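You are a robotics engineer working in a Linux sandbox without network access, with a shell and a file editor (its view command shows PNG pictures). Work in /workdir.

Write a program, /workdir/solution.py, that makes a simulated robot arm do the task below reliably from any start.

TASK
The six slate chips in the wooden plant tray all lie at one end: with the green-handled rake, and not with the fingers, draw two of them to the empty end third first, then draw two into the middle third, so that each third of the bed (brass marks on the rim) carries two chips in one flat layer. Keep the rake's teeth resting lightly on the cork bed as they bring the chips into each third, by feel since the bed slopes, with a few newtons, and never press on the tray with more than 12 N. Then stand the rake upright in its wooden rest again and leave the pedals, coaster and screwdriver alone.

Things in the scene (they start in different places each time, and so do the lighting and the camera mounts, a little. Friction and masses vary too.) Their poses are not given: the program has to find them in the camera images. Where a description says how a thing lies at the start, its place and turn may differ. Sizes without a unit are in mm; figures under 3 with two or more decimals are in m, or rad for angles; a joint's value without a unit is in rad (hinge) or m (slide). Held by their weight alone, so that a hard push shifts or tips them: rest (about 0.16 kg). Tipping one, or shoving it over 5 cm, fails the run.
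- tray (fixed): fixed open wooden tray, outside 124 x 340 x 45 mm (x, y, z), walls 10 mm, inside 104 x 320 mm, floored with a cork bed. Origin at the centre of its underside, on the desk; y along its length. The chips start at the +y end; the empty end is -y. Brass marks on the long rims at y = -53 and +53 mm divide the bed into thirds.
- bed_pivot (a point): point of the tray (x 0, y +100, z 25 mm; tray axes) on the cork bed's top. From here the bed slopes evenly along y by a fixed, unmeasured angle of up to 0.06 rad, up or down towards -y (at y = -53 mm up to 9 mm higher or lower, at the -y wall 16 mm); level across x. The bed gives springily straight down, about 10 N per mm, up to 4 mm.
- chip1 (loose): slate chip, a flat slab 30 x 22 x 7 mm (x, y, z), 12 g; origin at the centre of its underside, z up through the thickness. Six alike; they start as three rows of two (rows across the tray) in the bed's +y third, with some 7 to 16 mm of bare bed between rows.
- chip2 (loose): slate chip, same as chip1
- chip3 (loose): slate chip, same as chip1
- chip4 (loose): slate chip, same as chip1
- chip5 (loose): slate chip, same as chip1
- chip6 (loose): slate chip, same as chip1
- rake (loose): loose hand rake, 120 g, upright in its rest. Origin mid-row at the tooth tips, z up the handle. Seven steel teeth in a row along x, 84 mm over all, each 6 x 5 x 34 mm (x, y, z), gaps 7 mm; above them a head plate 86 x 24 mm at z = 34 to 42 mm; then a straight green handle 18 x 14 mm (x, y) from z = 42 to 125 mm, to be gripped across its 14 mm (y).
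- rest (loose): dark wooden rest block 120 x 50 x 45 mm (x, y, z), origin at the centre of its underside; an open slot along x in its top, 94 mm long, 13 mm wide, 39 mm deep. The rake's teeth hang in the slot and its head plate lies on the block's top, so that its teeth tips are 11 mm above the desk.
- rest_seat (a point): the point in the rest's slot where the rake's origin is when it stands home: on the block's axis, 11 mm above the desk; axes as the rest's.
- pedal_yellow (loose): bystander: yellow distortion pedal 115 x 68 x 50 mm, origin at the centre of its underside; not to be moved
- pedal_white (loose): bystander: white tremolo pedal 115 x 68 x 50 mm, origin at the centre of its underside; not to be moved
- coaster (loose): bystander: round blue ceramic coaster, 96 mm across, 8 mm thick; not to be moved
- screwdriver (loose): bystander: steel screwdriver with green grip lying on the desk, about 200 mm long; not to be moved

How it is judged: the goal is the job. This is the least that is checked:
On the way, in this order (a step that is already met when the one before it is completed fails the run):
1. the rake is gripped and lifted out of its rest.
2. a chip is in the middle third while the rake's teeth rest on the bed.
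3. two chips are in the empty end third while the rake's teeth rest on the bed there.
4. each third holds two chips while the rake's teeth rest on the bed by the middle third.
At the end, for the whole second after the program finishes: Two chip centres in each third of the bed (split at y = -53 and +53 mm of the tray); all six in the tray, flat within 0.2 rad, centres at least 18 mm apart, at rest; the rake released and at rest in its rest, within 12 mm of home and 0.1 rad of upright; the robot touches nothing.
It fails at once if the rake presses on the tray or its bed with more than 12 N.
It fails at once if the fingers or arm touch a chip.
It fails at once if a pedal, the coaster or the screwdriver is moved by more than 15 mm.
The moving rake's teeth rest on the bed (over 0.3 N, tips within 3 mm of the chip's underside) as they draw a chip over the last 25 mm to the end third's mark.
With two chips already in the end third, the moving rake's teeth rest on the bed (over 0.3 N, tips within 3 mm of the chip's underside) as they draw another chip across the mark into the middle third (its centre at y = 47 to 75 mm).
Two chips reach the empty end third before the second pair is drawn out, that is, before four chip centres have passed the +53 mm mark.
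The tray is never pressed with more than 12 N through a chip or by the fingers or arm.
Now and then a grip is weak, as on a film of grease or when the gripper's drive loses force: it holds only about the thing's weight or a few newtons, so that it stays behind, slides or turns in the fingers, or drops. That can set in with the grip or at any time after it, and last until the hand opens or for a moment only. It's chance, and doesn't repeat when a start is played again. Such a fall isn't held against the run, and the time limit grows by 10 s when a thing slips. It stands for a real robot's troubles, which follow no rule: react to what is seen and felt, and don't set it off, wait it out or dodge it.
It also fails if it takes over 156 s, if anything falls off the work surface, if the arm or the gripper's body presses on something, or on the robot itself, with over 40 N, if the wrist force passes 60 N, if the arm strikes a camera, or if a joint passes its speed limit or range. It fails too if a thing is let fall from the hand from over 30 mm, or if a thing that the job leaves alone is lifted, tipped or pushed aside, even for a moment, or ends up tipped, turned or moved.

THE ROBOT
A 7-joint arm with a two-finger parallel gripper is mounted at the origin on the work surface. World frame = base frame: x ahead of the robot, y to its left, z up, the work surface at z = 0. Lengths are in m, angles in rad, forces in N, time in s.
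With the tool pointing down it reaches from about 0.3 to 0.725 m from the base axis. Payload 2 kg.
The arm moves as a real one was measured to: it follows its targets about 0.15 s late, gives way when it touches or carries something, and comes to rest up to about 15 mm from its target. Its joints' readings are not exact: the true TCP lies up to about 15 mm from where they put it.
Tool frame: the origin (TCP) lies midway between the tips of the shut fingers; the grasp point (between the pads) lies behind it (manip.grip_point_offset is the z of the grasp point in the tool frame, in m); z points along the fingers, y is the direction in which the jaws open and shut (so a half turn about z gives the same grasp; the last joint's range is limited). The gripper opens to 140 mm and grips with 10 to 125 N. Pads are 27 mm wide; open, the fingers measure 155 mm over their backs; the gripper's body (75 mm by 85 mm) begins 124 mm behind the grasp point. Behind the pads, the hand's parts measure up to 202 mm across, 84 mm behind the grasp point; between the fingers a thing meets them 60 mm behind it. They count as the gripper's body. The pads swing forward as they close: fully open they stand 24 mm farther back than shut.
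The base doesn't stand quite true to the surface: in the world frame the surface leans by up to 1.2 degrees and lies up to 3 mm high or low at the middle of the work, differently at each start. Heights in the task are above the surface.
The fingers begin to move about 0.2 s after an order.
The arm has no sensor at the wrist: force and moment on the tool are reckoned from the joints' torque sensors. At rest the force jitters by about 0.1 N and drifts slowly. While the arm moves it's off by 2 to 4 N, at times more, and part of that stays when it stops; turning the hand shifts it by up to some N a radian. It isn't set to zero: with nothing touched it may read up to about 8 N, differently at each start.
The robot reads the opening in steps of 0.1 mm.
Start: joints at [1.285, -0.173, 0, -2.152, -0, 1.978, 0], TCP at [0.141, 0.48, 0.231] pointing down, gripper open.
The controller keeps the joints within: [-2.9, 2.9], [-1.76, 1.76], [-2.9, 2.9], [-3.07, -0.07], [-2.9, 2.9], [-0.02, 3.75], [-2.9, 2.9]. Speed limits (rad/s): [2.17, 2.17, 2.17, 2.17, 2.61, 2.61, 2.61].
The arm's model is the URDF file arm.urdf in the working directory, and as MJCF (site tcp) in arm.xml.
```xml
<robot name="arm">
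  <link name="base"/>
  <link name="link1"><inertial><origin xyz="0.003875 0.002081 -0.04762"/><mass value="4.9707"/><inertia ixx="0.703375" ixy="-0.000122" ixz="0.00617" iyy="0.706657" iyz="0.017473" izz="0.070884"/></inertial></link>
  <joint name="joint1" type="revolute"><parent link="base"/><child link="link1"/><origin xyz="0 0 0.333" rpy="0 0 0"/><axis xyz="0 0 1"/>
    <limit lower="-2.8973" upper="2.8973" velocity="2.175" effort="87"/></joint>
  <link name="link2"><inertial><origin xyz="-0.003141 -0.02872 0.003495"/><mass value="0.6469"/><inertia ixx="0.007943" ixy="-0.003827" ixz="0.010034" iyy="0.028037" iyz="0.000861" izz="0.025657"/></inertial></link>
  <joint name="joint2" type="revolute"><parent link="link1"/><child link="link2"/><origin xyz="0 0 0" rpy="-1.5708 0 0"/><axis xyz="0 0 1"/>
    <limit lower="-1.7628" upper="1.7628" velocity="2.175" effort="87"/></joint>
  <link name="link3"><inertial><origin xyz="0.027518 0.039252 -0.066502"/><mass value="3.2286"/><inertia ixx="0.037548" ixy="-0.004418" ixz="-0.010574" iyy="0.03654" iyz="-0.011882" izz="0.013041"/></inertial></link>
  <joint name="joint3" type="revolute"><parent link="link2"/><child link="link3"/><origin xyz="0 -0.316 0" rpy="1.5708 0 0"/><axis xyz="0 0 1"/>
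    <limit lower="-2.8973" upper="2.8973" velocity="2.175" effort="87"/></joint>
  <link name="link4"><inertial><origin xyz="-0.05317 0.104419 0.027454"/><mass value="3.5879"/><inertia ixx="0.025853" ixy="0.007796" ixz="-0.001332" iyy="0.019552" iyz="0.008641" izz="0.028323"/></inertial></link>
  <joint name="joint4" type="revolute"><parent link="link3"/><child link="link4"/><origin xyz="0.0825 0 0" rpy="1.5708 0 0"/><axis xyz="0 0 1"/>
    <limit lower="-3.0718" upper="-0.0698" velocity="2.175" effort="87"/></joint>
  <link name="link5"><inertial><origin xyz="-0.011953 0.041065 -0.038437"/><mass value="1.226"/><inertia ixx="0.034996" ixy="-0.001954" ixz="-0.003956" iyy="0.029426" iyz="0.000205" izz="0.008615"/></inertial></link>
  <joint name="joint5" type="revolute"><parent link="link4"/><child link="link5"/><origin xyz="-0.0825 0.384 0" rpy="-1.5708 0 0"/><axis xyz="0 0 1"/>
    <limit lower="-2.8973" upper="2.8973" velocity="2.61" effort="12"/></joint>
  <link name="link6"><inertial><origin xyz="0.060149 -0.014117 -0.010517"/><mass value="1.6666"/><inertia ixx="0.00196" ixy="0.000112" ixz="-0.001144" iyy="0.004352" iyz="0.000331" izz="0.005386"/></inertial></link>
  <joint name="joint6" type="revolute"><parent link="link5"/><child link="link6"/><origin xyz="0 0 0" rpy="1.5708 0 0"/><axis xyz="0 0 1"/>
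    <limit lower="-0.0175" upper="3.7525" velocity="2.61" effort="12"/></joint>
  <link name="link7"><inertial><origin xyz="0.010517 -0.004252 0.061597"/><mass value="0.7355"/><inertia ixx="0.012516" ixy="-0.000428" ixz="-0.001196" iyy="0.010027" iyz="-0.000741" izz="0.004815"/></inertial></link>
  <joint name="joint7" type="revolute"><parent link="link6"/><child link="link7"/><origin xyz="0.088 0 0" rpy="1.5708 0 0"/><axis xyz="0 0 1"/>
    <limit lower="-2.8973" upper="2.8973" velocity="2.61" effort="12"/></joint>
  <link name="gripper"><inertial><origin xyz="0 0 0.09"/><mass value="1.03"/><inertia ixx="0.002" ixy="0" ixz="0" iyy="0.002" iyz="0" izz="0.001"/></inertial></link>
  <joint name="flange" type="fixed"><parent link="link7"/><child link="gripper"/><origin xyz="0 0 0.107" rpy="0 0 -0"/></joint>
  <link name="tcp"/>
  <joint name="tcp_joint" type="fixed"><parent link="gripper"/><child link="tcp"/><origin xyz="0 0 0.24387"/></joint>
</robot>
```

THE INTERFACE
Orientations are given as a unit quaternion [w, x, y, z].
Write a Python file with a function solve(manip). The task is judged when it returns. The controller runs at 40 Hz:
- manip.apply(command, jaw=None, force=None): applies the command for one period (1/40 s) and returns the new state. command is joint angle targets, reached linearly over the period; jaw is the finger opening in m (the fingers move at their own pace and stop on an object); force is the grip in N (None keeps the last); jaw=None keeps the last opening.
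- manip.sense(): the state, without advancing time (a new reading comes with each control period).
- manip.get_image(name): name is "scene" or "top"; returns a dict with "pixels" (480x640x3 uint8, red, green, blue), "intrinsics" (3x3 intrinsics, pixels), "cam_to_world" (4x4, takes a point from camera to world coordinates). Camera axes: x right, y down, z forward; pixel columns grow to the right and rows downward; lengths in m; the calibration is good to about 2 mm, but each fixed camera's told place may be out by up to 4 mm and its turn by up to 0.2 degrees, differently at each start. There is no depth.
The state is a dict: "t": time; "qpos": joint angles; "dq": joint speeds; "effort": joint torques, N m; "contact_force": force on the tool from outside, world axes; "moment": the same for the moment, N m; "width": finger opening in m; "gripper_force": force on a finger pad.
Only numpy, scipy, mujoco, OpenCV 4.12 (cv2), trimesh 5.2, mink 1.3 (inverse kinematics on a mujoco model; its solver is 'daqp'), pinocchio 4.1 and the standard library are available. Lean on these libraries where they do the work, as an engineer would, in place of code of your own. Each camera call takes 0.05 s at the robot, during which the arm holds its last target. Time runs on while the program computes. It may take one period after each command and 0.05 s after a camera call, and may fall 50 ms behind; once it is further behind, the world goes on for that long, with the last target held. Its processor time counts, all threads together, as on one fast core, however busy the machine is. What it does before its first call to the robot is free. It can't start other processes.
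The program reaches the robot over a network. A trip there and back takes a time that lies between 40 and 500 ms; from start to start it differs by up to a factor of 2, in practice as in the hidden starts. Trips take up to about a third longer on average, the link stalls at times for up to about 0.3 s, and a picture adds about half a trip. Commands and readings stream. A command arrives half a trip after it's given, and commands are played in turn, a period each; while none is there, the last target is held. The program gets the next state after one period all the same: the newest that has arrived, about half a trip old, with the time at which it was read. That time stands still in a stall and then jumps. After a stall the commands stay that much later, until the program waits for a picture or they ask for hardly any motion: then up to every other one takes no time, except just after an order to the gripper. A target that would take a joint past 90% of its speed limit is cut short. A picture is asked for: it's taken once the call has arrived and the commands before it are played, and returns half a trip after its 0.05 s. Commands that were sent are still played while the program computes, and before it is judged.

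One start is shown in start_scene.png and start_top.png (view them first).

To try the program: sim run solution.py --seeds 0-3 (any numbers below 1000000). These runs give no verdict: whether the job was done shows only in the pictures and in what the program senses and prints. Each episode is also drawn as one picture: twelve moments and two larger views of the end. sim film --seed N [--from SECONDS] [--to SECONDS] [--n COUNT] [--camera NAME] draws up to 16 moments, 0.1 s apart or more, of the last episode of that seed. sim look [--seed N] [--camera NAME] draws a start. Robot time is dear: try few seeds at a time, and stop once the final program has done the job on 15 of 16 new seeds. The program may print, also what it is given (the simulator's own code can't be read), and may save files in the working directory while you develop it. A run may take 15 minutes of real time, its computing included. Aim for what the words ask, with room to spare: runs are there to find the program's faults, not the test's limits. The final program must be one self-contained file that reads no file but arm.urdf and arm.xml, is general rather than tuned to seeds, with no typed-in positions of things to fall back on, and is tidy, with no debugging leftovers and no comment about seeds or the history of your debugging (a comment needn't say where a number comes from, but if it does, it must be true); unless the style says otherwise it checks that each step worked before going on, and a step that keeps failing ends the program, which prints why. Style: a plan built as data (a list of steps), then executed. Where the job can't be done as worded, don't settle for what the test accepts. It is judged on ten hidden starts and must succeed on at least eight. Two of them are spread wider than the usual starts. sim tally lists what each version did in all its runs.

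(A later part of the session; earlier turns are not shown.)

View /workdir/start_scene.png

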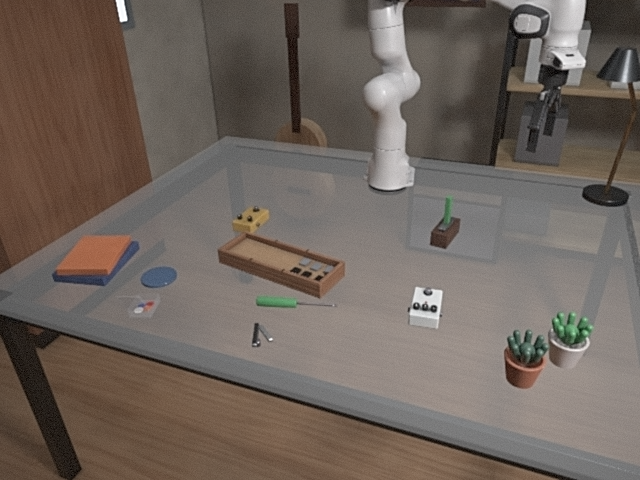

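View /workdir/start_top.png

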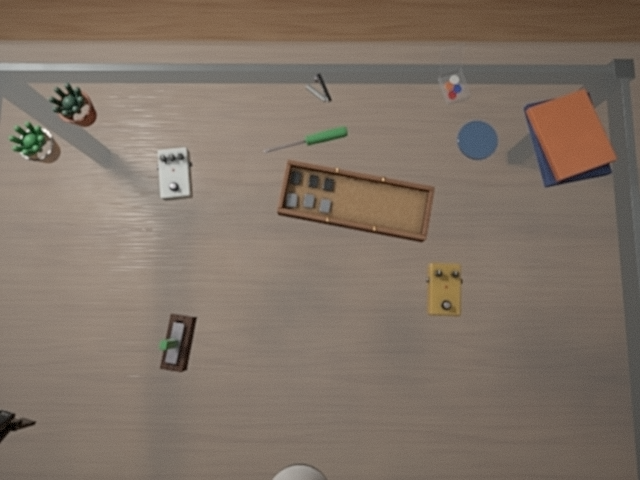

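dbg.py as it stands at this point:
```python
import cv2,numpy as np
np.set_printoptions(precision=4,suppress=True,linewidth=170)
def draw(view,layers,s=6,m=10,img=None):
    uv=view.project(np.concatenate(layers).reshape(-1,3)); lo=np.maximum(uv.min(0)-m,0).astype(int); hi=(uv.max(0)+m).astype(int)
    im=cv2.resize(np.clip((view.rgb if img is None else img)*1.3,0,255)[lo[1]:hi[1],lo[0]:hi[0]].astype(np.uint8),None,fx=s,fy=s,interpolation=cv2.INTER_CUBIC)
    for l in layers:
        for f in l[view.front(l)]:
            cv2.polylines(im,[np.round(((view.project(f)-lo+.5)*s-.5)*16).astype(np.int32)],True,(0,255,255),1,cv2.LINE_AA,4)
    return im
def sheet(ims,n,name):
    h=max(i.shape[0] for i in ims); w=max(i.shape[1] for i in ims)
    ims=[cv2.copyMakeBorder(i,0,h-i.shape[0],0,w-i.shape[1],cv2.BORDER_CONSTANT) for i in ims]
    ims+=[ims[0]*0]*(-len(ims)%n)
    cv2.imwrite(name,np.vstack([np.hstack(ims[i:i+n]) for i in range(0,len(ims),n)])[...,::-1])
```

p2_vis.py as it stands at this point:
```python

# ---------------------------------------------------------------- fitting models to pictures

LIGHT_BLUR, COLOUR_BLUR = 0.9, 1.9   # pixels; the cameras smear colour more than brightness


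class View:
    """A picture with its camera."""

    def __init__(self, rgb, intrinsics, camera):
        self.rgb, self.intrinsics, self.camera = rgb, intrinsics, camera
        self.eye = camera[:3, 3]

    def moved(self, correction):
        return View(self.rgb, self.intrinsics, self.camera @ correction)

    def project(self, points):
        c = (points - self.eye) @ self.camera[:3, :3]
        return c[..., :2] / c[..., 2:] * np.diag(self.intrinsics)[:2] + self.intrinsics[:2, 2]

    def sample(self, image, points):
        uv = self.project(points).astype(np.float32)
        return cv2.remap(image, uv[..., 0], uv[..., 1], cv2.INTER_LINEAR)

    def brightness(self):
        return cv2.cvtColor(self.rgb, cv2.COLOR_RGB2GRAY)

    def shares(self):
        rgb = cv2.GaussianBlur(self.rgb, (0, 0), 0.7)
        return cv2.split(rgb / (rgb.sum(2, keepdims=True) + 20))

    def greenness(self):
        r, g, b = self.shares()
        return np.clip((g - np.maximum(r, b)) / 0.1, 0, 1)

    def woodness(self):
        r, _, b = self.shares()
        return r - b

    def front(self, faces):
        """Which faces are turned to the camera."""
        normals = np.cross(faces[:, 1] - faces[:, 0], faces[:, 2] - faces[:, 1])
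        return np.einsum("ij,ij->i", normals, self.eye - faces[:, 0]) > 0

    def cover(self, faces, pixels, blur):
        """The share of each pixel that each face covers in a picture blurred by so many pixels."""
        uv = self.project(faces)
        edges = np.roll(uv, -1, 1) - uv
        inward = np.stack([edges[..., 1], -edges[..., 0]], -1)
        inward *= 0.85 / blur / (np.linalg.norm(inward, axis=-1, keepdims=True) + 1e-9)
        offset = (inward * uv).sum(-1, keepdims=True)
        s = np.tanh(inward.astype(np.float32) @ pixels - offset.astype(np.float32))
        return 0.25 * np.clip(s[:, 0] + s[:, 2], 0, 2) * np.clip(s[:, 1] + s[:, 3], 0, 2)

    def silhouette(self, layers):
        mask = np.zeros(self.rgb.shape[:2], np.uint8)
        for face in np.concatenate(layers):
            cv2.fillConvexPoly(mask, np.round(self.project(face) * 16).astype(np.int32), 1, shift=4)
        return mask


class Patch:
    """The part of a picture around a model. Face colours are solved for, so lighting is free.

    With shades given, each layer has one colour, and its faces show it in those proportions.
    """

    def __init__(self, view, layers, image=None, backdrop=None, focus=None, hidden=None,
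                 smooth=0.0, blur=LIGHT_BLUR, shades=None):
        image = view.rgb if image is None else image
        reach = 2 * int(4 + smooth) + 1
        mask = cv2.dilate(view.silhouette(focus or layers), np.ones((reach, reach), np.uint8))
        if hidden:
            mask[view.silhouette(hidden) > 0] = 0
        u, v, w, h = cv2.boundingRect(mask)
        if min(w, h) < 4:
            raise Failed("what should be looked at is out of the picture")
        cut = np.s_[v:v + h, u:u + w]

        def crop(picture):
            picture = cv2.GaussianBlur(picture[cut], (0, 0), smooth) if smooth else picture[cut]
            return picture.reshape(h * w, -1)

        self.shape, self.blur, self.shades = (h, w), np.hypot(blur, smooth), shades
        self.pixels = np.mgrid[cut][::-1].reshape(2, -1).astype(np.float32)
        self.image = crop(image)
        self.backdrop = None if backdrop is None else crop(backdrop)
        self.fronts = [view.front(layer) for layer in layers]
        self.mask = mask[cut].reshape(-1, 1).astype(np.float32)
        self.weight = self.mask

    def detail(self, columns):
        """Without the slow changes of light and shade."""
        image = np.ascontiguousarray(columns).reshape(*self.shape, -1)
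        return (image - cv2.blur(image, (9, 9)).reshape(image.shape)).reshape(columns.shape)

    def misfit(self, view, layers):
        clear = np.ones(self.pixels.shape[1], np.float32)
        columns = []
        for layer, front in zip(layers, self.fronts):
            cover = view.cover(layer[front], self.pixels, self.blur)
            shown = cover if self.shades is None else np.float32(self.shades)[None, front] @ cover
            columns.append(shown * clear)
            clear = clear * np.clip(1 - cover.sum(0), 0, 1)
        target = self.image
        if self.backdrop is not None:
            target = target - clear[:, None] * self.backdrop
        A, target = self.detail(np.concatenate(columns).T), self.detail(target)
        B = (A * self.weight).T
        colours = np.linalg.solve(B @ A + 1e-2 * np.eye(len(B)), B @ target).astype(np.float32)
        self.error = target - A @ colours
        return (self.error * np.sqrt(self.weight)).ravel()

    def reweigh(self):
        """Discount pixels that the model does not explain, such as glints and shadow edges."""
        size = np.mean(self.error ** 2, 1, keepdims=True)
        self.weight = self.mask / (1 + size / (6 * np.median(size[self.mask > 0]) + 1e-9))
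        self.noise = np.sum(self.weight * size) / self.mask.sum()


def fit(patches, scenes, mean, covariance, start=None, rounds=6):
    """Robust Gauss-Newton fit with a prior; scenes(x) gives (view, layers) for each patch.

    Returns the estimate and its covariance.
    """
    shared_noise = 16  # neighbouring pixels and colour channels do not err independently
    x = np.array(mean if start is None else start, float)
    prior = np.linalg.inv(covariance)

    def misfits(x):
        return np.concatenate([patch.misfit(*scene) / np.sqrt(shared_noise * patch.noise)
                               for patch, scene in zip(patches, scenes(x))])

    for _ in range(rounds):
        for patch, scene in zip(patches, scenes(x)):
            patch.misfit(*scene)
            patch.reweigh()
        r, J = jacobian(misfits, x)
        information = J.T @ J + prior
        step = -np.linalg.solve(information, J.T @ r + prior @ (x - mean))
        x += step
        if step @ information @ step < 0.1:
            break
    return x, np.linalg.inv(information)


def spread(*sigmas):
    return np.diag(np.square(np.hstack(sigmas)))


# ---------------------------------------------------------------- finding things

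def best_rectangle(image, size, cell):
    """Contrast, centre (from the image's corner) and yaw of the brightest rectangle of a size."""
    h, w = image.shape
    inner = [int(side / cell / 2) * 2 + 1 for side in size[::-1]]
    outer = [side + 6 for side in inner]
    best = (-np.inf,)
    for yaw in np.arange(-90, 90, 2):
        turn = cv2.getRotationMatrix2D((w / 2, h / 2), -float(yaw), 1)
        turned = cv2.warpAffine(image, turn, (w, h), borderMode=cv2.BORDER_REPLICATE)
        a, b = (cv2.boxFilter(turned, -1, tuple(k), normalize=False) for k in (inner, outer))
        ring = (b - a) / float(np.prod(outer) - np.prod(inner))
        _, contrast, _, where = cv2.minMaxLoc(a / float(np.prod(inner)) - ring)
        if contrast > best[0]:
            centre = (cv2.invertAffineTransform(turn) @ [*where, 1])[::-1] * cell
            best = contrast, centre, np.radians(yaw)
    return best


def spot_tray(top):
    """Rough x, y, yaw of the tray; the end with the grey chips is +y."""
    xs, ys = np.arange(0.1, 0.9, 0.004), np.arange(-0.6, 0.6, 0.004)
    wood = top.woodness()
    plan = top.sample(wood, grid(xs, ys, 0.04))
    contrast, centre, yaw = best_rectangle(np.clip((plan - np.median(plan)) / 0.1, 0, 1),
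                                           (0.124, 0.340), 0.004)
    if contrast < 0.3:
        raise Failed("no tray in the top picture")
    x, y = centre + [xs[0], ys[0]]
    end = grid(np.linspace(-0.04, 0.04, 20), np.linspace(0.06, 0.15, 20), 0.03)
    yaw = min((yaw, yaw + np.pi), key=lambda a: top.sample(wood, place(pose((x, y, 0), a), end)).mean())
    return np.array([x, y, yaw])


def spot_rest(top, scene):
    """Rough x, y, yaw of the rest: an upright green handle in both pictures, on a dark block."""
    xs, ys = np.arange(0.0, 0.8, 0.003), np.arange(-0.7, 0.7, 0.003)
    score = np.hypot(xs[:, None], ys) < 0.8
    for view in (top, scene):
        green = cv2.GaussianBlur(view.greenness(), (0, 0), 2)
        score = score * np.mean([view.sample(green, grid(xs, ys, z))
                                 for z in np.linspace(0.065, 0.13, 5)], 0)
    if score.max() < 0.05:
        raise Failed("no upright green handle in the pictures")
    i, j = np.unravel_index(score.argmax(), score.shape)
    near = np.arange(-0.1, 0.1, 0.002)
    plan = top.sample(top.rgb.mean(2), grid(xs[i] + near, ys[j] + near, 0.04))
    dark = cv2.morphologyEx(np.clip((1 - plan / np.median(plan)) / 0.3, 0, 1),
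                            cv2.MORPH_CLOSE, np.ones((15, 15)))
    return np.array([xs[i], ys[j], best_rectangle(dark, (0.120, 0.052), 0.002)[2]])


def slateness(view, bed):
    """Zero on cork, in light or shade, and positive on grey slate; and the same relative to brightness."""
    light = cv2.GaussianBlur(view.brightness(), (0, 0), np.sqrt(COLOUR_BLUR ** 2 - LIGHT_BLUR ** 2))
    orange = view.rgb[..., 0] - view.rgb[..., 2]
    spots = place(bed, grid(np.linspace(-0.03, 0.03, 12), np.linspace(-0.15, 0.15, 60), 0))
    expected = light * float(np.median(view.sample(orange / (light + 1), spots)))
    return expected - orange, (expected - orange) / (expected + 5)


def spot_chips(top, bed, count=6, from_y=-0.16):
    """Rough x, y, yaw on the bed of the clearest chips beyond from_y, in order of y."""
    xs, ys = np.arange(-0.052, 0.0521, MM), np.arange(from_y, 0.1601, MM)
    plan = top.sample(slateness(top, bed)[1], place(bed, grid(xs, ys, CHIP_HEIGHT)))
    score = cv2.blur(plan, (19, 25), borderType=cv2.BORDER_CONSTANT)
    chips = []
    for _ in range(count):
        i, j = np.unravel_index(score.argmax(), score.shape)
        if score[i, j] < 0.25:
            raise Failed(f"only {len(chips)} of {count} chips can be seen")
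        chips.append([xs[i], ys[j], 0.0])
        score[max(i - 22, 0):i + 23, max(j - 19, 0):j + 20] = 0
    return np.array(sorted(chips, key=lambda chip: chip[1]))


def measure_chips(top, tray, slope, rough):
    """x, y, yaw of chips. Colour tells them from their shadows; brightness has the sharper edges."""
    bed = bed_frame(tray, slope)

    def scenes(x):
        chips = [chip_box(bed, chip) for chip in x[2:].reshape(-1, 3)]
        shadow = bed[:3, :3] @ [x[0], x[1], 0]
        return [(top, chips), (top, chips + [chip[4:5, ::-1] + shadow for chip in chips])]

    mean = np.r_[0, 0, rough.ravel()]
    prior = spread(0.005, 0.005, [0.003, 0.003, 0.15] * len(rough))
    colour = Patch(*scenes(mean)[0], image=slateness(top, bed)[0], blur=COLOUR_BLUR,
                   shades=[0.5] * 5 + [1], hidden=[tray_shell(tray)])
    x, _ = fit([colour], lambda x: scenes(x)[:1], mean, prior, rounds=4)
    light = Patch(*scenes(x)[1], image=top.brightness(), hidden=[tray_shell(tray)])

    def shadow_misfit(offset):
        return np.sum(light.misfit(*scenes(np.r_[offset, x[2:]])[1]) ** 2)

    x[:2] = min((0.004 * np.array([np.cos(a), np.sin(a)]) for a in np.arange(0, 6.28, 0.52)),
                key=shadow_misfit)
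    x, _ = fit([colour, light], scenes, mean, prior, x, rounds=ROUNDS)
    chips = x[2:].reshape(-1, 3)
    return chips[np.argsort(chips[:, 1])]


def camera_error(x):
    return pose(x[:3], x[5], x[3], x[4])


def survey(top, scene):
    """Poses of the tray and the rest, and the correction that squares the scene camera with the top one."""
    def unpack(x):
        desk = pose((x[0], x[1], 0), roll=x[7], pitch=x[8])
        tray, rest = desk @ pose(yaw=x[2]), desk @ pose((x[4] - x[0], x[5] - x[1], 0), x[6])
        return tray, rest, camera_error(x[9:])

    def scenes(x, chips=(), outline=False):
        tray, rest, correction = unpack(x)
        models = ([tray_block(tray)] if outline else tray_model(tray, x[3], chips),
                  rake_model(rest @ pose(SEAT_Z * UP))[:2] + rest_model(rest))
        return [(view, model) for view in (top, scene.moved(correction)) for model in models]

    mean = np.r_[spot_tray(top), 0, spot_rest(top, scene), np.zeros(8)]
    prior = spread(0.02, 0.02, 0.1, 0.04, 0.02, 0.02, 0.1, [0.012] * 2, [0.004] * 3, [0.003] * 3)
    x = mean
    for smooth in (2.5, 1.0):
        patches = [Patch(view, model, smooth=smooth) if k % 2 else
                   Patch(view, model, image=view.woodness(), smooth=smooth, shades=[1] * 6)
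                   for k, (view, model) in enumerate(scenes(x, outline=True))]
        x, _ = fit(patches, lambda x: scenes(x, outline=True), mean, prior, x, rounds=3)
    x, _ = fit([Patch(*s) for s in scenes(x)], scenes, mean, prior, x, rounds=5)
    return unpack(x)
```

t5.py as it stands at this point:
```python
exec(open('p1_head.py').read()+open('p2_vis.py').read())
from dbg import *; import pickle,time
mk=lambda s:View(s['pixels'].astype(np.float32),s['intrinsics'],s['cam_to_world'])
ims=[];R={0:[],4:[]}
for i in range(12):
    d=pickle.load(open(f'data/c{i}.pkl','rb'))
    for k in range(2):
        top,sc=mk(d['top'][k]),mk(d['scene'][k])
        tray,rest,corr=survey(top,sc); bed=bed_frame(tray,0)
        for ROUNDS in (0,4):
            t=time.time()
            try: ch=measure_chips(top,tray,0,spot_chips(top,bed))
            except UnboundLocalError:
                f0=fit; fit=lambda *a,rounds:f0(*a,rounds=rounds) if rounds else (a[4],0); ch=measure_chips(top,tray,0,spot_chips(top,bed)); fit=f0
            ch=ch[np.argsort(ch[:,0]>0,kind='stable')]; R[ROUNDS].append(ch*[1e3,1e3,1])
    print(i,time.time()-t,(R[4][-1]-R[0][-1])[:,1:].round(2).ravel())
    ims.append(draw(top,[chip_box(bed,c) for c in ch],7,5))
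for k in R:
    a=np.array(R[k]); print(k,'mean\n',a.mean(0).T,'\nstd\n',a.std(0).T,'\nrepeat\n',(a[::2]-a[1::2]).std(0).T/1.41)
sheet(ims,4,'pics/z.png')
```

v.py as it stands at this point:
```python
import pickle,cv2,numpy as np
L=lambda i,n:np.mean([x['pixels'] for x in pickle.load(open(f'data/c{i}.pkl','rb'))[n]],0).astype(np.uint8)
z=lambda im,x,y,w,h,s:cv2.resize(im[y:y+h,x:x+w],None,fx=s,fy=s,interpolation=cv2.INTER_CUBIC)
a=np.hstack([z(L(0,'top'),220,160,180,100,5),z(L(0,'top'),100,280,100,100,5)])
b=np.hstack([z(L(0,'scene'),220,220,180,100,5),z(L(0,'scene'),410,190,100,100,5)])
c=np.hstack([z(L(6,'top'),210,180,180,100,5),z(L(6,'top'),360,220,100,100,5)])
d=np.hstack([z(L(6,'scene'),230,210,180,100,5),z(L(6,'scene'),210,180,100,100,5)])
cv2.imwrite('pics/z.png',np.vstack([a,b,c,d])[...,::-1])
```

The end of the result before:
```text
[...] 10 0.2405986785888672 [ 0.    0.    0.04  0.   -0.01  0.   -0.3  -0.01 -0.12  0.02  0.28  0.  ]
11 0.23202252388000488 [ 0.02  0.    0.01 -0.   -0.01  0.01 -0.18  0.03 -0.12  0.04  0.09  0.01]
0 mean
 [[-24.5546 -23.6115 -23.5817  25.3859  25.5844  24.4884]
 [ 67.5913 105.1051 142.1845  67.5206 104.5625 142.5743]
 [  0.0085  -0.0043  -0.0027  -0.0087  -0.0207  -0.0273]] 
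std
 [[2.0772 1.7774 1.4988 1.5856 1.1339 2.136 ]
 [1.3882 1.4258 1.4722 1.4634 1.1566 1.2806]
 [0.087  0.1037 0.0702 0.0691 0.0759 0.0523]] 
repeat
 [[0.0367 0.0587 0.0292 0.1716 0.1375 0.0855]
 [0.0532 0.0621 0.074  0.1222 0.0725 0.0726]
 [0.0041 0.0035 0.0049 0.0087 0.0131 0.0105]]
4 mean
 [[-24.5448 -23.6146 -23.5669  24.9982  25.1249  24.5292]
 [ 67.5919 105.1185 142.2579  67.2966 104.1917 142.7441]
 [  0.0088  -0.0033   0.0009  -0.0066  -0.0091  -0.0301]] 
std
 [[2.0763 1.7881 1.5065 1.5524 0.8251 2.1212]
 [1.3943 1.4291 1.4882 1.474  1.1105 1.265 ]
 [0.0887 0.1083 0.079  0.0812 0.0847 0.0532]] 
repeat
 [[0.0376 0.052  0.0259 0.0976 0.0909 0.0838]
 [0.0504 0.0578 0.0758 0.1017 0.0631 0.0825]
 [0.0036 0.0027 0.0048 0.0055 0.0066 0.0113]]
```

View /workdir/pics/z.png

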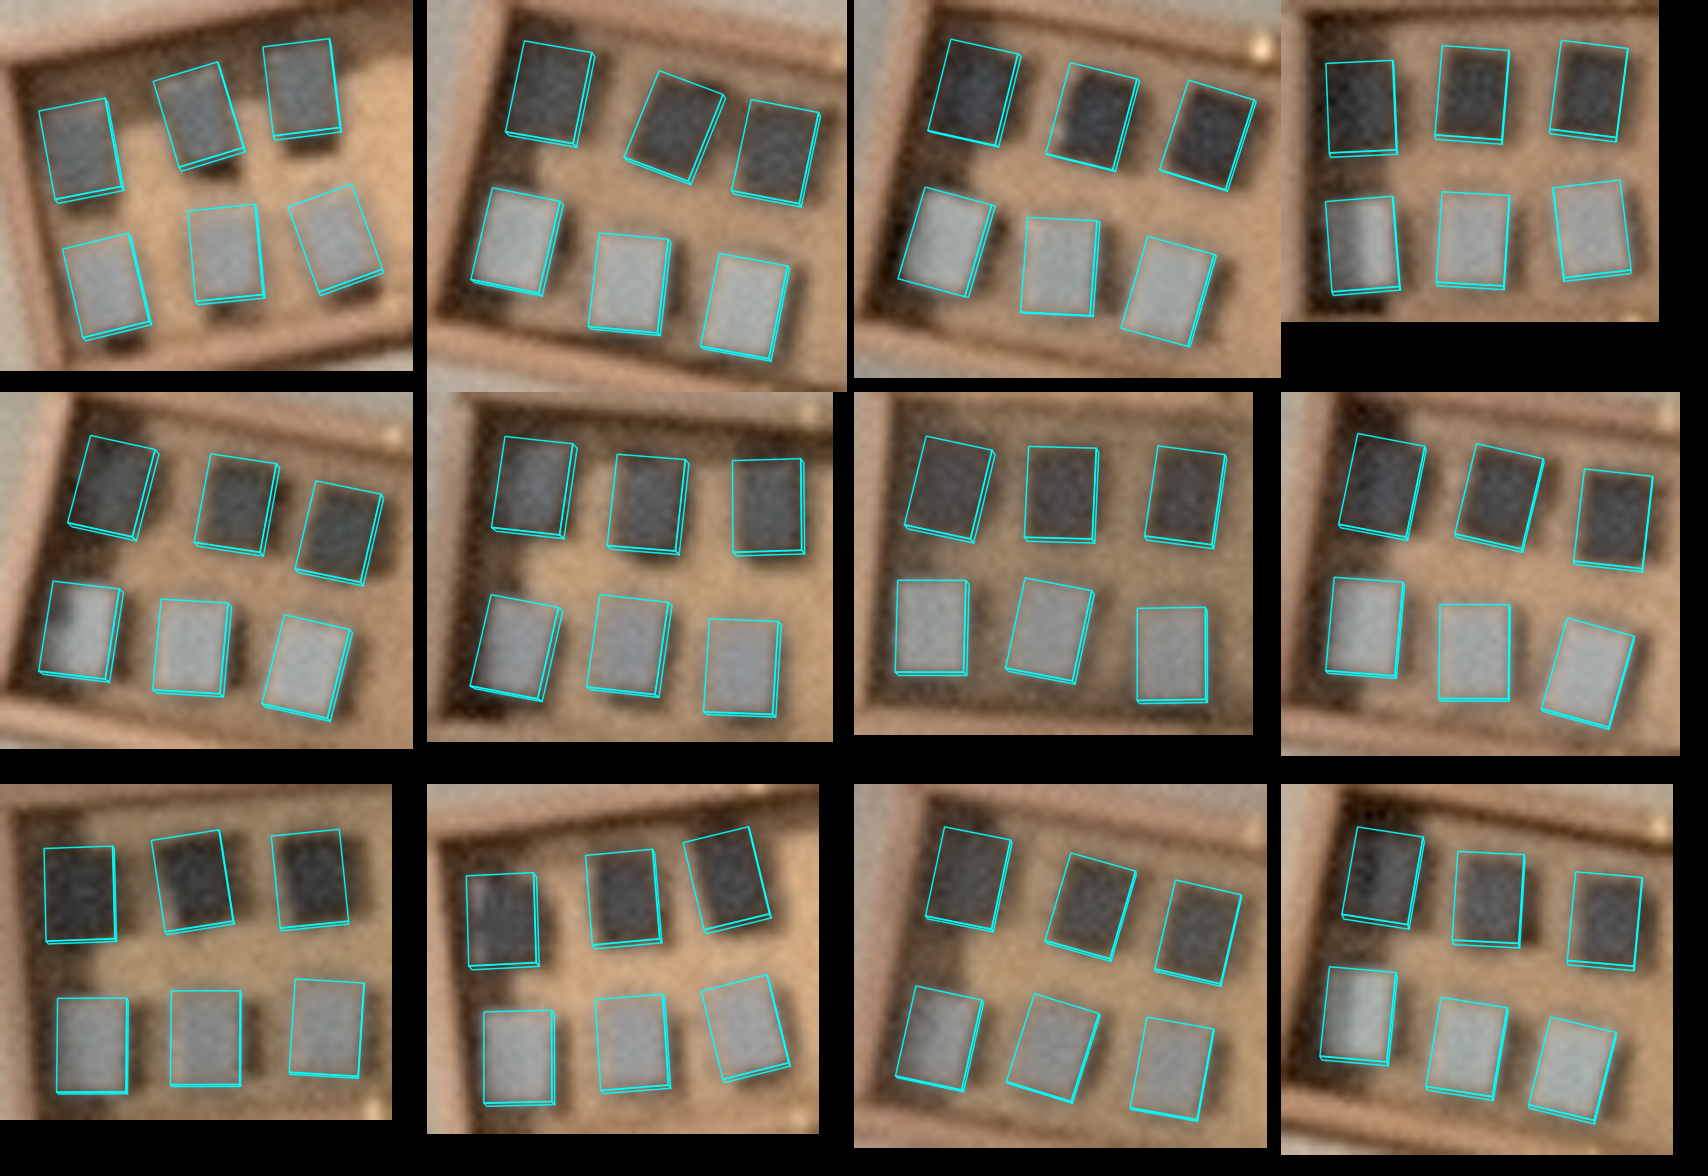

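```bash
cd /workdir; python - <<'E'
s=open('p2_vis.py').read()
a=s.index('def measure_chips'); b=s.index('def camera_error')
s=s[:a]+'''def measure_chips(top, tray, slope, rough):
    """x, y, yaw of chips, in order of y. Only their colour tells the dark ones from their shadows."""
    bed = bed_frame(tray, slope)

    def scenes(x):
        return [(top, [chip_box(bed, chip) for chip in x.reshape(-1, 3)])]

    patch = Patch(*scenes(rough)[0], image=slateness(top, bed)[0], blur=COLOUR_BLUR,
                  shades=[0.5] * 5 + [1], hidden=[tray_shell(tray)])
    x, _ = fit([patch], scenes, rough.ravel(), spread([0.003, 0.003, 0.15] * len(rough)))
    return np.array(sorted(x.reshape(-1, 3), key=lambda chip: chip[1]))


'''+s[b:]
open('p2_vis.py','w').write(s)
E
cat > t5.py <<'E'
exec(open('p1_head.py').read()+open('p2_vis.py').read())
from dbg import *; import pickle,time
mk=lambda s:View(s['pixels'].astype(np.float32),s['intrinsics'],s['cam_to_world'])
for i in range(12):
    d=pickle.load(open(f'data/c{i}.pkl','rb'))
    for k in range(1):
        top,sc=mk(d['top'][k]),mk(d['scene'][k])
        tray,rest,corr=survey(top,sc); bed=bed_frame(tray,0); ch=measure_chips(top,tray,0,spot_chips(top,bed)); sc=sc.moved(corr)
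        f=lambda x:[(sc,[tray_shell(tray)]+[chip_box(bed,c+[x[0],x[1],0]) for c in ch])]
        o=[]
        for kw in (dict(image=slateness(sc,bed)[0],blur=COLOUR_BLUR),dict()):
            o.append(fit([Patch(*f([0,0])[0],focus=f([0,0])[0][1][1:],**kw)],f,np.zeros(2),spread(.003,.003))[0]*1e3)
        print(i,*o)
E
OMP_NUM_THREADS=1 python t5.py
cat > p3_arm.py <<'E'

# ---------------------------------------------------------------- the arm

# Identified from the arm's step and sine responses: joint springs and dampers, a Cartesian
# spring and damper at the flange, and friction that is not the same in both directions.
JOINT_SPRING = np.diag([40.0, 30, 50, 25, 35, 25, 10])
JOINT_DAMPER = np.diag([4.6, 6.8, 5.2, 5.8, 3.3, 2.0, 1.0])
FLANGE_SPRING = np.diag([750.0] * 3 + [15.0] * 3)
FLANGE_DAMPER = np.diag([37.0] * 3 + [2.0] * 3)
FRICTION = np.array([0.83, 0.63, 0.74, 0.96, 0.82, 0.90, 0.50])
FRICTION_PER_LOAD = np.array([0, 0.016, 0, 0, 0, 0, 0])
PULL = np.array([0, 0.43, 0.10, -0.99, -0.06, 0.055, -0.07])
PULL_PER_LOAD = np.array([0, 0.0265, 0, 0, 0, 0, 0])

FLIP = pose(roll=np.pi)  # the "hand" frame is the tool frame turned so that z points up


class Arm:
    """Streams joint targets along a reference path, offset so that the arm follows it closely."""

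    def __init__(self, manip):
        self.manip = manip
        self.model = mujoco.MjModel.from_xml_path("arm.xml")
        self.data = mujoco.MjData(self.model)
        self.flange = self.model.body("gripper").id
        self.solver = mink.Configuration(self.model)
        self.reach = mink.FrameTask("tcp", "site", position_cost=1.0, orientation_cost=0.3)
        self.elbow = mink.PostureTask(self.model, cost=[0, 0, 1, 0, 0, 0, 0])
        self.limits = [mink.ConfigurationLimit(self.model, min_distance_from_limits=0.05)]
        self.state = manip.sense()
        self.reference, self.speed = self.q.copy(), np.zeros(7)
        self.lag = 0.8      # s from giving a command to reading its effect
        self.payload = 0.0  # N
        self.moving_forces = []

    @property
    def q(self):
        return np.asarray(self.state["qpos"])

    def hand(self, q):
        self.data.qpos[:] = q
        mujoco.mj_kinematics(self.model, self.data)
        T = np.eye(4)
        T[:3, :3], T[:3, 3] = self.data.site_xmat[0].reshape(3, 3), self.data.site_xpos[0]
        return T @ FLIP

    def joints_for(self, hand, near):
        """Inverse kinematics, leaving joint 3 as it is."""
        self.solver.update(near)
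        self.elbow.set_target(near)
        self.reach.set_target(mink.SE3.from_matrix(hand @ FLIP))
        for _ in range(3):
            velocity = mink.solve_ik(self.solver, [self.reach, self.elbow], 1.0, "daqp",
                                     damping=1e-6, limits=self.limits)
            self.solver.integrate_inplace(velocity, 1.0)
        if np.abs(self.reach.compute_error(self.solver)).max() > 0.002:
            raise Failed("the hand cannot reach the place it needs")
        return self.solver.q

    def restart(self):
        """Begin the next path where the joints came to rest."""
        self.reference, self.speed = self.q.copy(), np.zeros(7)

    def step(self, q=None, push=(0, 0, 0), jaw=None):
        """One period, taking the reference to q with the rake's teeth exerting the force push."""
        q = self.reference if q is None else q
        speed = (q - self.reference) / DT
        acceleration = np.clip((speed - self.speed) / DT, -3, 3)
        teeth = place(self.hand(q), -GRIP_HEIGHT * UP)
        mujoco.mj_forward(self.model, self.data)
        J, J_teeth, inertia = np.zeros((6, 7)), np.zeros((3, 7)), np.zeros(7)
        mujoco.mj_jacBody(self.model, self.data, J[:3], J[3:], self.flange)
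        mujoco.mj_jac(self.model, self.data, J_teeth, None, teeth, self.flange)
        mujoco.mj_mulM(self.model, self.data, inertia, acceleration)
        load = np.abs(self.data.qfrc_bias)
        torque = (inertia + (JOINT_DAMPER + J.T @ FLANGE_DAMPER @ J) @ speed
                  + (FRICTION + FRICTION_PER_LOAD * load) * np.clip(speed / 0.002, -1, 1)
                  - (PULL + PULL_PER_LOAD * load) + J_teeth.T @ (push + self.payload * UP))
        target = q + np.linalg.solve(JOINT_SPRING + J.T @ FLANGE_SPRING @ J, torque)
        self.reference, self.speed = q, speed
        before = self.state["t"]
        self.state = self.manip.apply(target, jaw, GRIP_FORCE)
        if self.state["t"] > before and np.abs(self.state["dq"]).max() > 0.012:
            self.moving_forces = self.moving_forces[-120:] + [self.state["contact_force"]]

    def settle(self, extra=0.0, **how):
        """Hold until the readings have caught up and the joints and fingers are still."""
        for _ in range(int((self.lag + extra) / DT)):
            self.step(**how)
        for _ in range(12):
            before = self.state
            for _ in range(5):
                self.step(**how)
            if (self.state["t"] - before["t"] > 0.08 and np.abs(self.q - before["qpos"]).max() < 4e-4
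                    and abs(self.state["width"] - before["width"]) < 3e-4):
                break

    def picture(self, name, count=1):
        shots = [self.manip.get_image(name) for _ in range(count)]
        self.state = self.manip.sense()
        rgb = np.mean([shot["pixels"] for shot in shots], 0, dtype=np.float32)
        return View(rgb, np.asarray(shots[0]["intrinsics"]), np.asarray(shots[0]["cam_to_world"]))

E
cat > p4_job.py <<'E'

# ---------------------------------------------------------------- the job

# The filter's state: errors of the joint readings, a shift between robot and cameras,
# the rake's x, z and pitch in the hand, and the bed's slope.
OFFSETS, SHIFT, GRIP, SLOPE = slice(0, 7), slice(7, 10), slice(10, 13), 13


def chip_corners(chip):
    signs = np.array([[1, 1], [1, -1], [-1, 1], [-1, -1]])
    return (signs * CHIP_HALF) @ pose(yaw=chip[2])[:2, :2].T + chip[:2]


def widest_gap(near, far):
    """y, yaw and clearance each side of the best place for the teeth between two rows of chips."""
    near, far = (np.concatenate([chip_corners(chip) for chip in row]) for row in (near, far))
    options = []
    for yaw in np.linspace(-0.06, 0.06, 13):
        across = np.array([-np.sin(yaw), np.cos(yaw)])
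        lo, hi = (near @ across).max(), (far @ across).min()
        options.append(((lo + hi) / 2, yaw, (hi - lo) / 2 - TOOTH_HALF))
    return max(options, key=lambda option: option[2] - 0.005 * abs(option[1]))


class Job:
    def __init__(self, manip):
        self.arm = Arm(manip)
        self.x = np.zeros(14)
        self.P = spread([0.007] * 7, [0.004] * 3, [0.001] * 3, 0.04)

    def say(self, text):
        print(f"{self.arm.state['t']:6.1f} s  {text}")

    # ---- what is believed

    def hand(self, x=None):
        x = self.x if x is None else x
        T = self.arm.hand(self.arm.q + x[OFFSETS])
        T[:3, 3] += x[SHIFT]
        return T

    def grip(self, x=None):
        along, up, pitch = (self.x if x is None else x)[GRIP]
        return pose((along, 0, up + 0.02), pitch=pitch) @ pose(-(GRIP_HEIGHT + 0.02) * UP)

    def rake(self, x=None):
        return self.hand(x) @ self.grip(x)

    def bed(self, x=None):
        return bed_frame(self.tray, (self.x if x is None else x)[SLOPE])

    def over_bed(self, y, height, yaw=0.0):
        """Pose of the rake on the tray's centre line, upright, its teeth so high above the bed."""
        z = PIVOT_Z + self.x[SLOPE] * (y - PIVOT_Y) + height
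        return facing_ahead(self.tray @ pose((0, y, z), yaw))

    def over_rest(self, height):
        return facing_ahead(self.rest @ pose((SEAT_Z + height) * UP))

    def teeth(self, x=None):
        """x, y of the teeth on the bed, and the height of the lowest."""
        ends = place(between(self.bed(x), self.rake(x)), [[ROW_HALF, 0, 0], [-ROW_HALF, 0, 0]])
        return np.r_[ends.mean(0)[:2], ends[:, 2].mean() - 0.5 * np.abs(np.diff(ends[:, 2])) / 2]

    def doubt(self, part, *sigmas):
        self.P[part, part] += spread(*sigmas)

    def learn(self, error, *sigmas):
        """Kalman update with the knowledge that error(x) is zero."""
        r, H = jacobian(lambda x: np.atleast_1d(error(x)), self.x)
        gain = self.P @ H.T @ np.linalg.inv(H @ self.P @ H.T + spread(*sigmas))
        self.x, self.P = self.x - gain @ r, self.P - gain @ H @ self.P

    # ---- moving

    def track(self, hand, **how):
        hand = pose(-self.x[SHIFT]) @ hand
        q = self.arm.joints_for(hand, self.arm.reference + self.x[OFFSETS])
        self.arm.step(q - self.x[OFFSETS], **how)

    def move_hand(self, *goals, speed=0.2, settle=True, **how):
        """Through the goals, stopping at each. Long moves swing round the base."""
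        self.arm.restart()
        start = self.hand()
        for goal in goals:
            turn = Rotation.from_matrix(start[:3, :3].T @ goal[:3, :3]).as_rotvec()
            a, b = complex(*start[:2, 3]), complex(*goal[:2, 3])
            length = np.linalg.norm(goal[:3, 3] - start[:3, 3])
            count = int(max(0.4 + length / speed, 1.6 * np.sqrt(np.linalg.norm(turn))) / DT)
            for u in np.arange(1, count + 1) / count:
                u = u ** 3 * (10 - 15 * u + 6 * u * u)
                xy = a * (b / a) ** u if abs(b - a) > 0.25 else a + (b - a) * u
                T = pose((xy.real, xy.imag, start[2, 3] + (goal[2, 3] - start[2, 3]) * u))
                T[:3, :3] = start[:3, :3] @ Rotation.from_rotvec(turn * u).as_matrix()
                self.track(T, **how)
            start = goal
        if settle:
            self.arm.settle()

    def move_rake(self, *goals, **how):
        self.move_hand(*[goal @ np.linalg.inv(self.grip()) for goal in goals], **how)

    def feel_down(self, depth, speed=0.005):
        """Lower the hand until the rake meets something; returns the force it rests on it with.

        The force reading is noisy, so contact is judged by how far the springy arm is held back.
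        """
        arm = self.arm
        arm.restart()
        start, gone = self.hand(), 0.0
        zero = np.mean(arm.moving_forces, 0)[2]
        while gone < depth:
            felt = 0.0
            while gone < depth:
                gone += speed * DT
                self.track(pose(-gone * UP) @ start)
                felt += 0.25 * (arm.state["contact_force"][2] - zero - felt)
                behind = self.hand()[2, 3] - (start[2, 3] - gone) - speed * arm.lag
                if behind + max(felt, 0) * 0.5 * MM > 2.5 * MM or behind > 2 * MM:
                    break
            arm.settle()
            held_back = self.hand()[2, 3] - (start[2, 3] - gone)
            self.say(f"  gone {gone/MM:.1f} held {held_back/MM:.1f} F {arm.state['contact_force'][2]-zero:.1f} teeth {self.teeth()/MM}")
            if held_back > 1.5 * MM:
                self.force_zero = zero
                return held_back * 900
        raise Failed("the rake met nothing where it should have")

    # ---- looking

    def look(self, name, count=1):
        view = self.arm.picture(name, count)
        return view.moved(self.scene_correction) if name == "scene" else view

    def see_fingers(self, *names, search=False):
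        views = [self.look(name) for name in names]
        width = self.arm.state["width"]

        def scenes(x, length=65):
            return [(view, pad_model(self.hand(x), width, view.eye, length)) for view in views]

        self.doubt(SHIFT, [0.001] * 3)
        start = self.x.copy()
        if search:
            rows, moves = [], []
            for name, (view, tips), (_, pads) in zip(names, scenes(start, 25), scenes(start)):
                dark = np.clip(1 - view.brightness() / (self.backdrop[name].brightness() + 1), 0, 0.5)
                inside = view.silhouette(tips).astype(np.float32)
                ring = cv2.dilate(inside, np.ones((9, 9))) * (1 - view.silhouette(pads))
                u, v, w, h = cv2.boundingRect((inside + ring > 0).astype(np.uint8))
                kernel = (inside / inside.sum() - ring / ring.sum())[v:v + h, u:u + w]
                area = cv2.getRectSubPix(dark, (w + 28, h + 28), (u + (w - 1) / 2, v + (h - 1) / 2))
                _, contrast, _, where = cv2.minMaxLoc(cv2.matchTemplate(area, kernel, cv2.TM_CCORR))
                if contrast < 0.15:
                    raise Failed(f"the fingertips do not show in the {name} picture")
                rows.append(jacobian(view.project, self.hand()[:3, 3])[1])
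                moves.append(np.subtract(where, 14))
            start[SHIFT] += np.linalg.lstsq(np.vstack(rows), np.hstack(moves), rcond=None)[0]
        for smooth in (1.2, 0.0):
            patches = [Patch(view, pads, image=view.brightness(), backdrop=self.backdrop[name].brightness(),
                             focus=tips, smooth=smooth)
                       for name, (view, pads), (_, tips) in zip(names, scenes(start), scenes(start, 22))]
            start, P = fit(patches, scenes, self.x, self.P, start, rounds=4)
        self.say(f"  fingers moved {(self.hand(start)-self.hand())[:3,3]/MM}")
        self.x, self.P = start, P
        DBG(self, scenes(start), names)

    def see_rake(self, loose=0.0):
        view = self.look("scene")
        width = self.arm.state["width"]

        def scenes(x, length=65):
            near, far = pad_model(self.hand(x), width, view.eye, length)
            handle, plate, teeth = rake_model(self.rake(x))
            return [(view, [near, handle, far, plate, teeth])]

        self.doubt(SHIFT, 0.001, 0.001, 0.0003)
        x = self.x
        for smooth in (1.5, 0.0):
            patch = Patch(*scenes(x)[0], backdrop=self.backdrop["scene"].rgb, smooth=smooth,
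                          focus=[l for i, l in enumerate(scenes(x, 25)[0][1]) if i != 1],
                          hidden=[box(self.tray, (52, -170, 0), (62, 170, 45))])
            x, P = fit([patch], scenes, self.x, self.P, x, rounds=4)
        self.say(f"  rake moved {(self.rake(x)-self.rake())[:3,3]/MM} grip {x[GRIP]} ang {angles(self.rake(x))-angles(self.rake())} noise {patch.noise:.0f}")
        self.x, self.P = x, P
        DBG(self, scenes(x), ["scene"])

    # ---- steps

    def look_around(self):
        began = self.arm.state["t"]
        top, scene = self.arm.picture("top", 2), self.arm.picture("scene", 2)
        self.arm.lag = (self.arm.state["t"] - began) / 4
        self.tray, self.rest, self.scene_correction = survey(top, scene)
        self.backdrop = {"top": top, "scene": scene.moved(self.scene_correction)}
        self.chips = measure_chips(top, self.tray, 0, spot_chips(top, self.bed()))
        self.say(f"lag {self.arm.lag:.2f} tray {self.tray[:3,3]} rest {self.rest[:3,3]}")

    def find_hand(self):
        """Show the shut fingertips to both cameras, leaning the hand out of the top one's way."""
        above = self.over_rest(0.165)
        to_eye = between(above, self.backdrop["top"].camera)[:3, 3]
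        side = -np.sign(to_eye[1])
        lean = max(0.6 - np.arctan2(abs(to_eye[1]), to_eye[2]), 0)
        self.move_hand(above @ pose((0, side * 0.05, 0), roll=-side * lean), jaw=0.0, speed=0.3)
        self.see_fingers("top", "scene", search=True)

    def grip_rake(self):
        held = self.over_rest(GRIP_HEIGHT)
        self.move_hand(self.over_rest(0.16), held, jaw=0.07)
        self.see_fingers("scene")
        self.move_hand(held)
        self.say(f"  hand at {between(held, self.hand())[:3,3]/MM} {angles(between(held, self.hand()))}")
        self.arm.settle(0.5, jaw=0.0)
        self.say(f"  width {self.arm.state['width']} {self.arm.state['gripper_force']}")
        self.doubt(GRIP, 0.01, 0.01, 0.1)

        def unseated(x):
            T = between(self.over_rest(0), self.rake(x))
            return T[0, 3], T[2, 3], angles(T)[1]

        self.learn(unseated, 0.001, 0.0005, 0.005)
        self.arm.payload = RAKE_WEIGHT

    def lift_rake(self):
        self.move_rake(pose(0.09 * UP) @ self.rake(), speed=0.08)
        self.say(f"  width {self.arm.state['width']} {self.arm.state['gripper_force']}")

    def go_to_tray(self):
        self.move_rake(self.over_bed(-0.05, 0.075), self.over_bed(-0.05, 0.045))
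        self.doubt(SHIFT, [0.0015] * 3)
        self.see_rake()

    def touch_bed(self, y):
        clear = 0.003 + 2.5 * np.sqrt(self.height_variance(y))
        self.say(f"  clear {clear/MM:.1f}")
        here = self.teeth()
        self.move_rake(self.over_bed(here[1], max(here[2], clear)), self.over_bed(y, clear), speed=0.1)
        force = self.feel_down(2 * clear + 0.005)
        self.learn(lambda x: self.teeth(x)[2] + force / BED_STIFFNESS, 0.0003)
        self.see_rake()
        self.say(f"  slope {self.x[SLOPE]:.4f}")

    def height_variance(self, y):
        ahead = y - self.teeth()[1]
        _, H = jacobian(lambda x: self.teeth(x)[2:] - x[SLOPE] * ahead, self.x)
        return (H @ self.P @ H.T).item()

    def enter_gap(self, row):
        y, yaw, room = widest_gap(self.chips[2 * row:2 * row + 2], self.chips[2 * row + 2:2 * row + 4])
        self.say(f"  gap {y/MM:.1f} {yaw:.2f} room {room/MM:.1f}")
        above = self.over_bed(y, 0.012, yaw)
        self.move_rake(self.over_bed(self.teeth()[1], 0.016), self.over_bed(y, 0.016, yaw), speed=0.1)
        self.see_rake()
        self.move_rake(self.over_bed(y, 0.011, yaw))
        self.say(f"  teeth {self.teeth()/MM} {angles(between(above,self.rake()))}")
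        force = self.feel_down(0.016)
        if self.teeth()[2] > CHIP_HEIGHT / 2:
            raise Failed("the teeth came down on a chip")
        self.learn(lambda x: self.teeth(x)[2] + force / BED_STIFFNESS, 0.0003)
        self.see_rake()

    def draw(self, to_y, speed=0.025):
        arm = self.arm
        arm.restart()
        y0, yaw0 = self.teeth()[1], angles(between(facing_ahead(self.tray), self.rake()))[2]
        unhold = np.linalg.inv(self.grip())
        y, press, t = y0, PRESS, 0.0
        while y > to_y:
            t += DT
            y -= speed * DT * min(t / 0.5, 1, np.sqrt((y - to_y) / 0.006) + 0.05)
            felt = arm.state["contact_force"][2] - self.force_zero
            press = np.clip(press + 0.4 * DT * (PRESS - felt), PRESS - 1.5, PRESS + 2.5)
            push = self.tray[:3, :3] @ [0, -0.4 * PRESS * min(t / 0.5, 1), -press]
            rake = self.over_bed(y, -PRESS / BED_STIFFNESS, yaw0 * max(1 - t / 2, 0))
            self.track(rake @ unhold, push=push)
            DBG2(self, y, felt, press)
        arm.settle(push=-press * UP)
        self.see_rake()
        self.move_rake(self.over_bed(self.teeth()[1] + 0.003, 0.016), speed=0.03)

    def count(self, row):
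        self.move_rake(self.over_bed(-0.1, 0.03))
        top = self.look("top")
        left = 4 - 2 * row
        new = measure_chips(top, self.tray, self.x[SLOPE], spot_chips(top, self.bed(), left, MARK))
        self.say(f"  chips moved {((new[:,1]-self.chips[-left:,1])/MM).round(1)}")
        self.chips[-left:] = new

    def put_back(self):
        self.move_rake(self.over_bed(self.teeth()[1], 0.075), self.over_rest(0.09), self.over_rest(0.05))
        self.doubt(SHIFT, [0.001] * 3)
        self.see_rake()
        self.move_rake(self.over_rest(0.038))
        self.move_rake(self.over_rest(0.004), speed=0.012)
        self.say(f"  rake at {between(self.over_rest(0), self.rake())[:3,3]/MM}")
        self.feel_down(0.012)
        self.say(f"  rake at {between(self.over_rest(0), self.rake())[:3,3]/MM}")
        self.arm.restart()
        self.arm.payload = 0
        self.arm.settle(0.4, jaw=0.07)
        self.move_hand(self.over_rest(0.2))
        self.look("scene"); self.look("top")


PLAN = [("look_around",), ("find_hand",), ("grip_rake",), ("lift_rake",), ("go_to_tray",),
        ("touch_bed", -0.05), ("touch_bed", 0.03), ("enter_gap", 0), ("draw", -0.09), ("count", 0),
        ("enter_gap", 1), ("draw", 0.01), ("put_back",)]


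def solve(manip):
    job = Job(manip)
    for name, *args in PLAN:
        job.say(f"{name} {args}")
        getattr(job, name)(*args)
E
cat > p9_rec.py <<'E'

import pickle, os, traceback, time as _time
np.set_printoptions(precision=3,suppress=True,linewidth=170)
REC=dict(log=[],shots=[],fits=[],draw=[])
def DBG(job,scenes,names):
    for n,(v,l) in zip(names,scenes): REC['fits'].append(dict(t=job.arm.state['t'],name=n,rgb=v.rgb.astype(np.uint8),K=v.intrinsics,cam=v.camera,layers=l,x=job.x.copy(),P=job.P.copy(),state=job.arm.state))
def DBG2(job,*a): REC['draw'].append(np.r_[job.arm.state['t'],a,job.teeth(),angles(between(job.tray,job.rake()))])
class Rec:
    def __init__(s,m): s.m=m
    def sense(s): return s.m.sense()
    def apply(s,q,jaw=None,force=None):
        r=s.m.apply(q,jaw,force); REC['log'].append(dict(r,cmd=q,ref=s.job.arm.reference,jaw=jaw)); return r
    def get_image(s,n):
        r=s.m.get_image(n); REC['shots'].append((n,r,s.m.sense())); return r
_Job=Job
class Job(_Job):
    def __init__(s,m): m.job=s; super().__init__(m)
_solve=solve
def solve(manip):
    m=Rec(manip)
    try: _solve(m)
    except Exception: print(traceback.format_exc())
    j=m.job; REC['job']={k:getattr(j,k,None) for k in ('tray','rest','scene_correction','x','P','chips')}
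    f='logs/r_%.0f_%.0f.pkl'%(j.tray[0,3]*1e2,j.rest[1,3]*1e2); print(f); pickle.dump(REC,open(f,'wb'))
E
cat > mk.sh <<'E'
cat p1_head.py p2_vis.py p3_arm.py p4_job.py p9_rec.py > dev.py
E
sh mk.sh; sim run dev.py --seeds 0
```

```text
0 [0.7629 1.2452] [4.1685 1.4448]
1 [-0.4434  1.0046] [ 0.6409 -0.1606]
2 [-1.1324  0.9752] [ 1.1604 -0.3617]
3 [-1.2111  1.1457] [0.6541 0.3392]
4 [-0.7165  1.0604] [ 0.4437 -0.0732]
5 [-2.0538  0.899 ] [0.3889 0.538 ]
6 [-0.9568  1.8573] [1.5299 0.8066]
7 [-0.7292  0.9138] [ 0.477  -0.0988]
8 [-1.2669  0.6149] [ 0.2882 -0.2172]
9 [-1.7752  0.0192] [ 0.2607 -0.4044]
10 [-0.6736  0.9719] [ 0.4155 -0.0678]
11 [-0.8662  3.5496] [-0.1528  2.1538]
seed 0: ran (61.35 s, 1.43 s of it while the program computed)
  peaks (forces smoothed over 0.04 s; joint_speed as a share of its limit): {'wrist_N': 4.6, 'joint_speed': 0.45}
  printed:
       0.0 s  look_around []
       3.1 s  lag 0.76 tray [0.54  0.019 0.   ] rest [0.414 0.225 0.005]
       3.1 s  find_hand []
       8.4 s    fingers moved [-4.063 10.139 -6.517]
       8.4 s  grip_rake []
      12.1 s    fingers moved [ 0.091 -1.525  1.113]
      13.3 s    hand at [ 0.149  0.235 -0.008] [-0.001 -0.    -0.   ]
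      14.7 s    width 0.013231000000000001 58.28407645225525
      14.7 s  lift_rake []
      17.1 s    width 0.013231000000000001 58.28657269477844
      17.1 s  go_to_tray []
      21.2 s    rake moved [ 0.606 -2.669 -0.072] grip [-0.001  0.001 -0.001] ang [ 0.002 -0.004 -0.003] noise 42
      21.2 s  touch_bed [-0.05]
      21.2 s    clear 18.2
      30.0 s    gone 28.4 held 4.1 F 4.4 teeth [  0.655 -50.923  -6.369]
      31.0 s    rake moved [-0.604 -0.686 -0.154] grip [-0.001  0.001 -0.003] ang [ 0.001 -0.003 -0.002] noise 40
      31.0 s    slope 0.0403
      31.0 s  touch_bed [0.03]
      31.0 s    clear 4.3
      35.9 s    gone 7.3 held 4.5 F 4.6 teeth [ 0.427 30.079  1.299]
      36.8 s    rake moved [0.175 0.675 0.058] grip [-0.001  0.001 -0.007] ang [ 0.001 -0.001 -0.001] noise 47
      36.8 s    slope 0.0506
      36.8 s  enter_gap [0]
      36.8 s    gap 86.7 -0.02 room 2.5
      40.1 s    rake moved [-0.038  0.612 -0.052] grip [-0.001  0.001 -0.009] ang [ 0.001 -0.002 -0.001] noise 47
      41.4 s    teeth [ 0.094 87.038 10.221] [-0.001  0.     0.   ]
      45.4 s    gone 15.6 held 5.2 F 4.3 teeth [ 0.349 86.281 -0.196]
      46.3 s    rake moved [ 0.26  -0.163 -0.032] grip [-0.001  0.001 -0.009] ang [ 0.001 -0.     0.   ] noise 52
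      46.3 s  draw [-0.09]
      55.5 s    rake moved [-0.017 -1.762  0.154] grip [-0.001  0.001 -0.008] ang [ 0.    -0.001  0.001] noise 39
      57.5 s  count [0]
    Traceback (most recent call last):
      File "/workdir/dev.py", line 839, in solve
        try: _solve(m)
             ~~~~~~^^^
      File "/workdir/dev.py", line 818, in solve
        getattr(job, name)(*args)
        ~~~~~~~~~~~~~~~~~~^^^^^^^
      File "/workdir/dev.py", line 789, in count
        new = measure_chips(top, self.tray, self.x[SLOPE], spot_chips(top, self.bed(), left, MARK))
                                                           ~~~~~~~~~~^^^^^^^^^^^^^^^^^^^^^^^^^^^^^
      File "/workdir/dev.py", line 354, in spot_chips
        raise Failed(f"only {len(chips)} of {count} chips can be seen")
    program.Failed: only 2 of 4 chips can be seen
    
    logs/r_54_22.pkl
seed 0 drawn, picture: /workdir/pics/film_15_0.png
1 run
```

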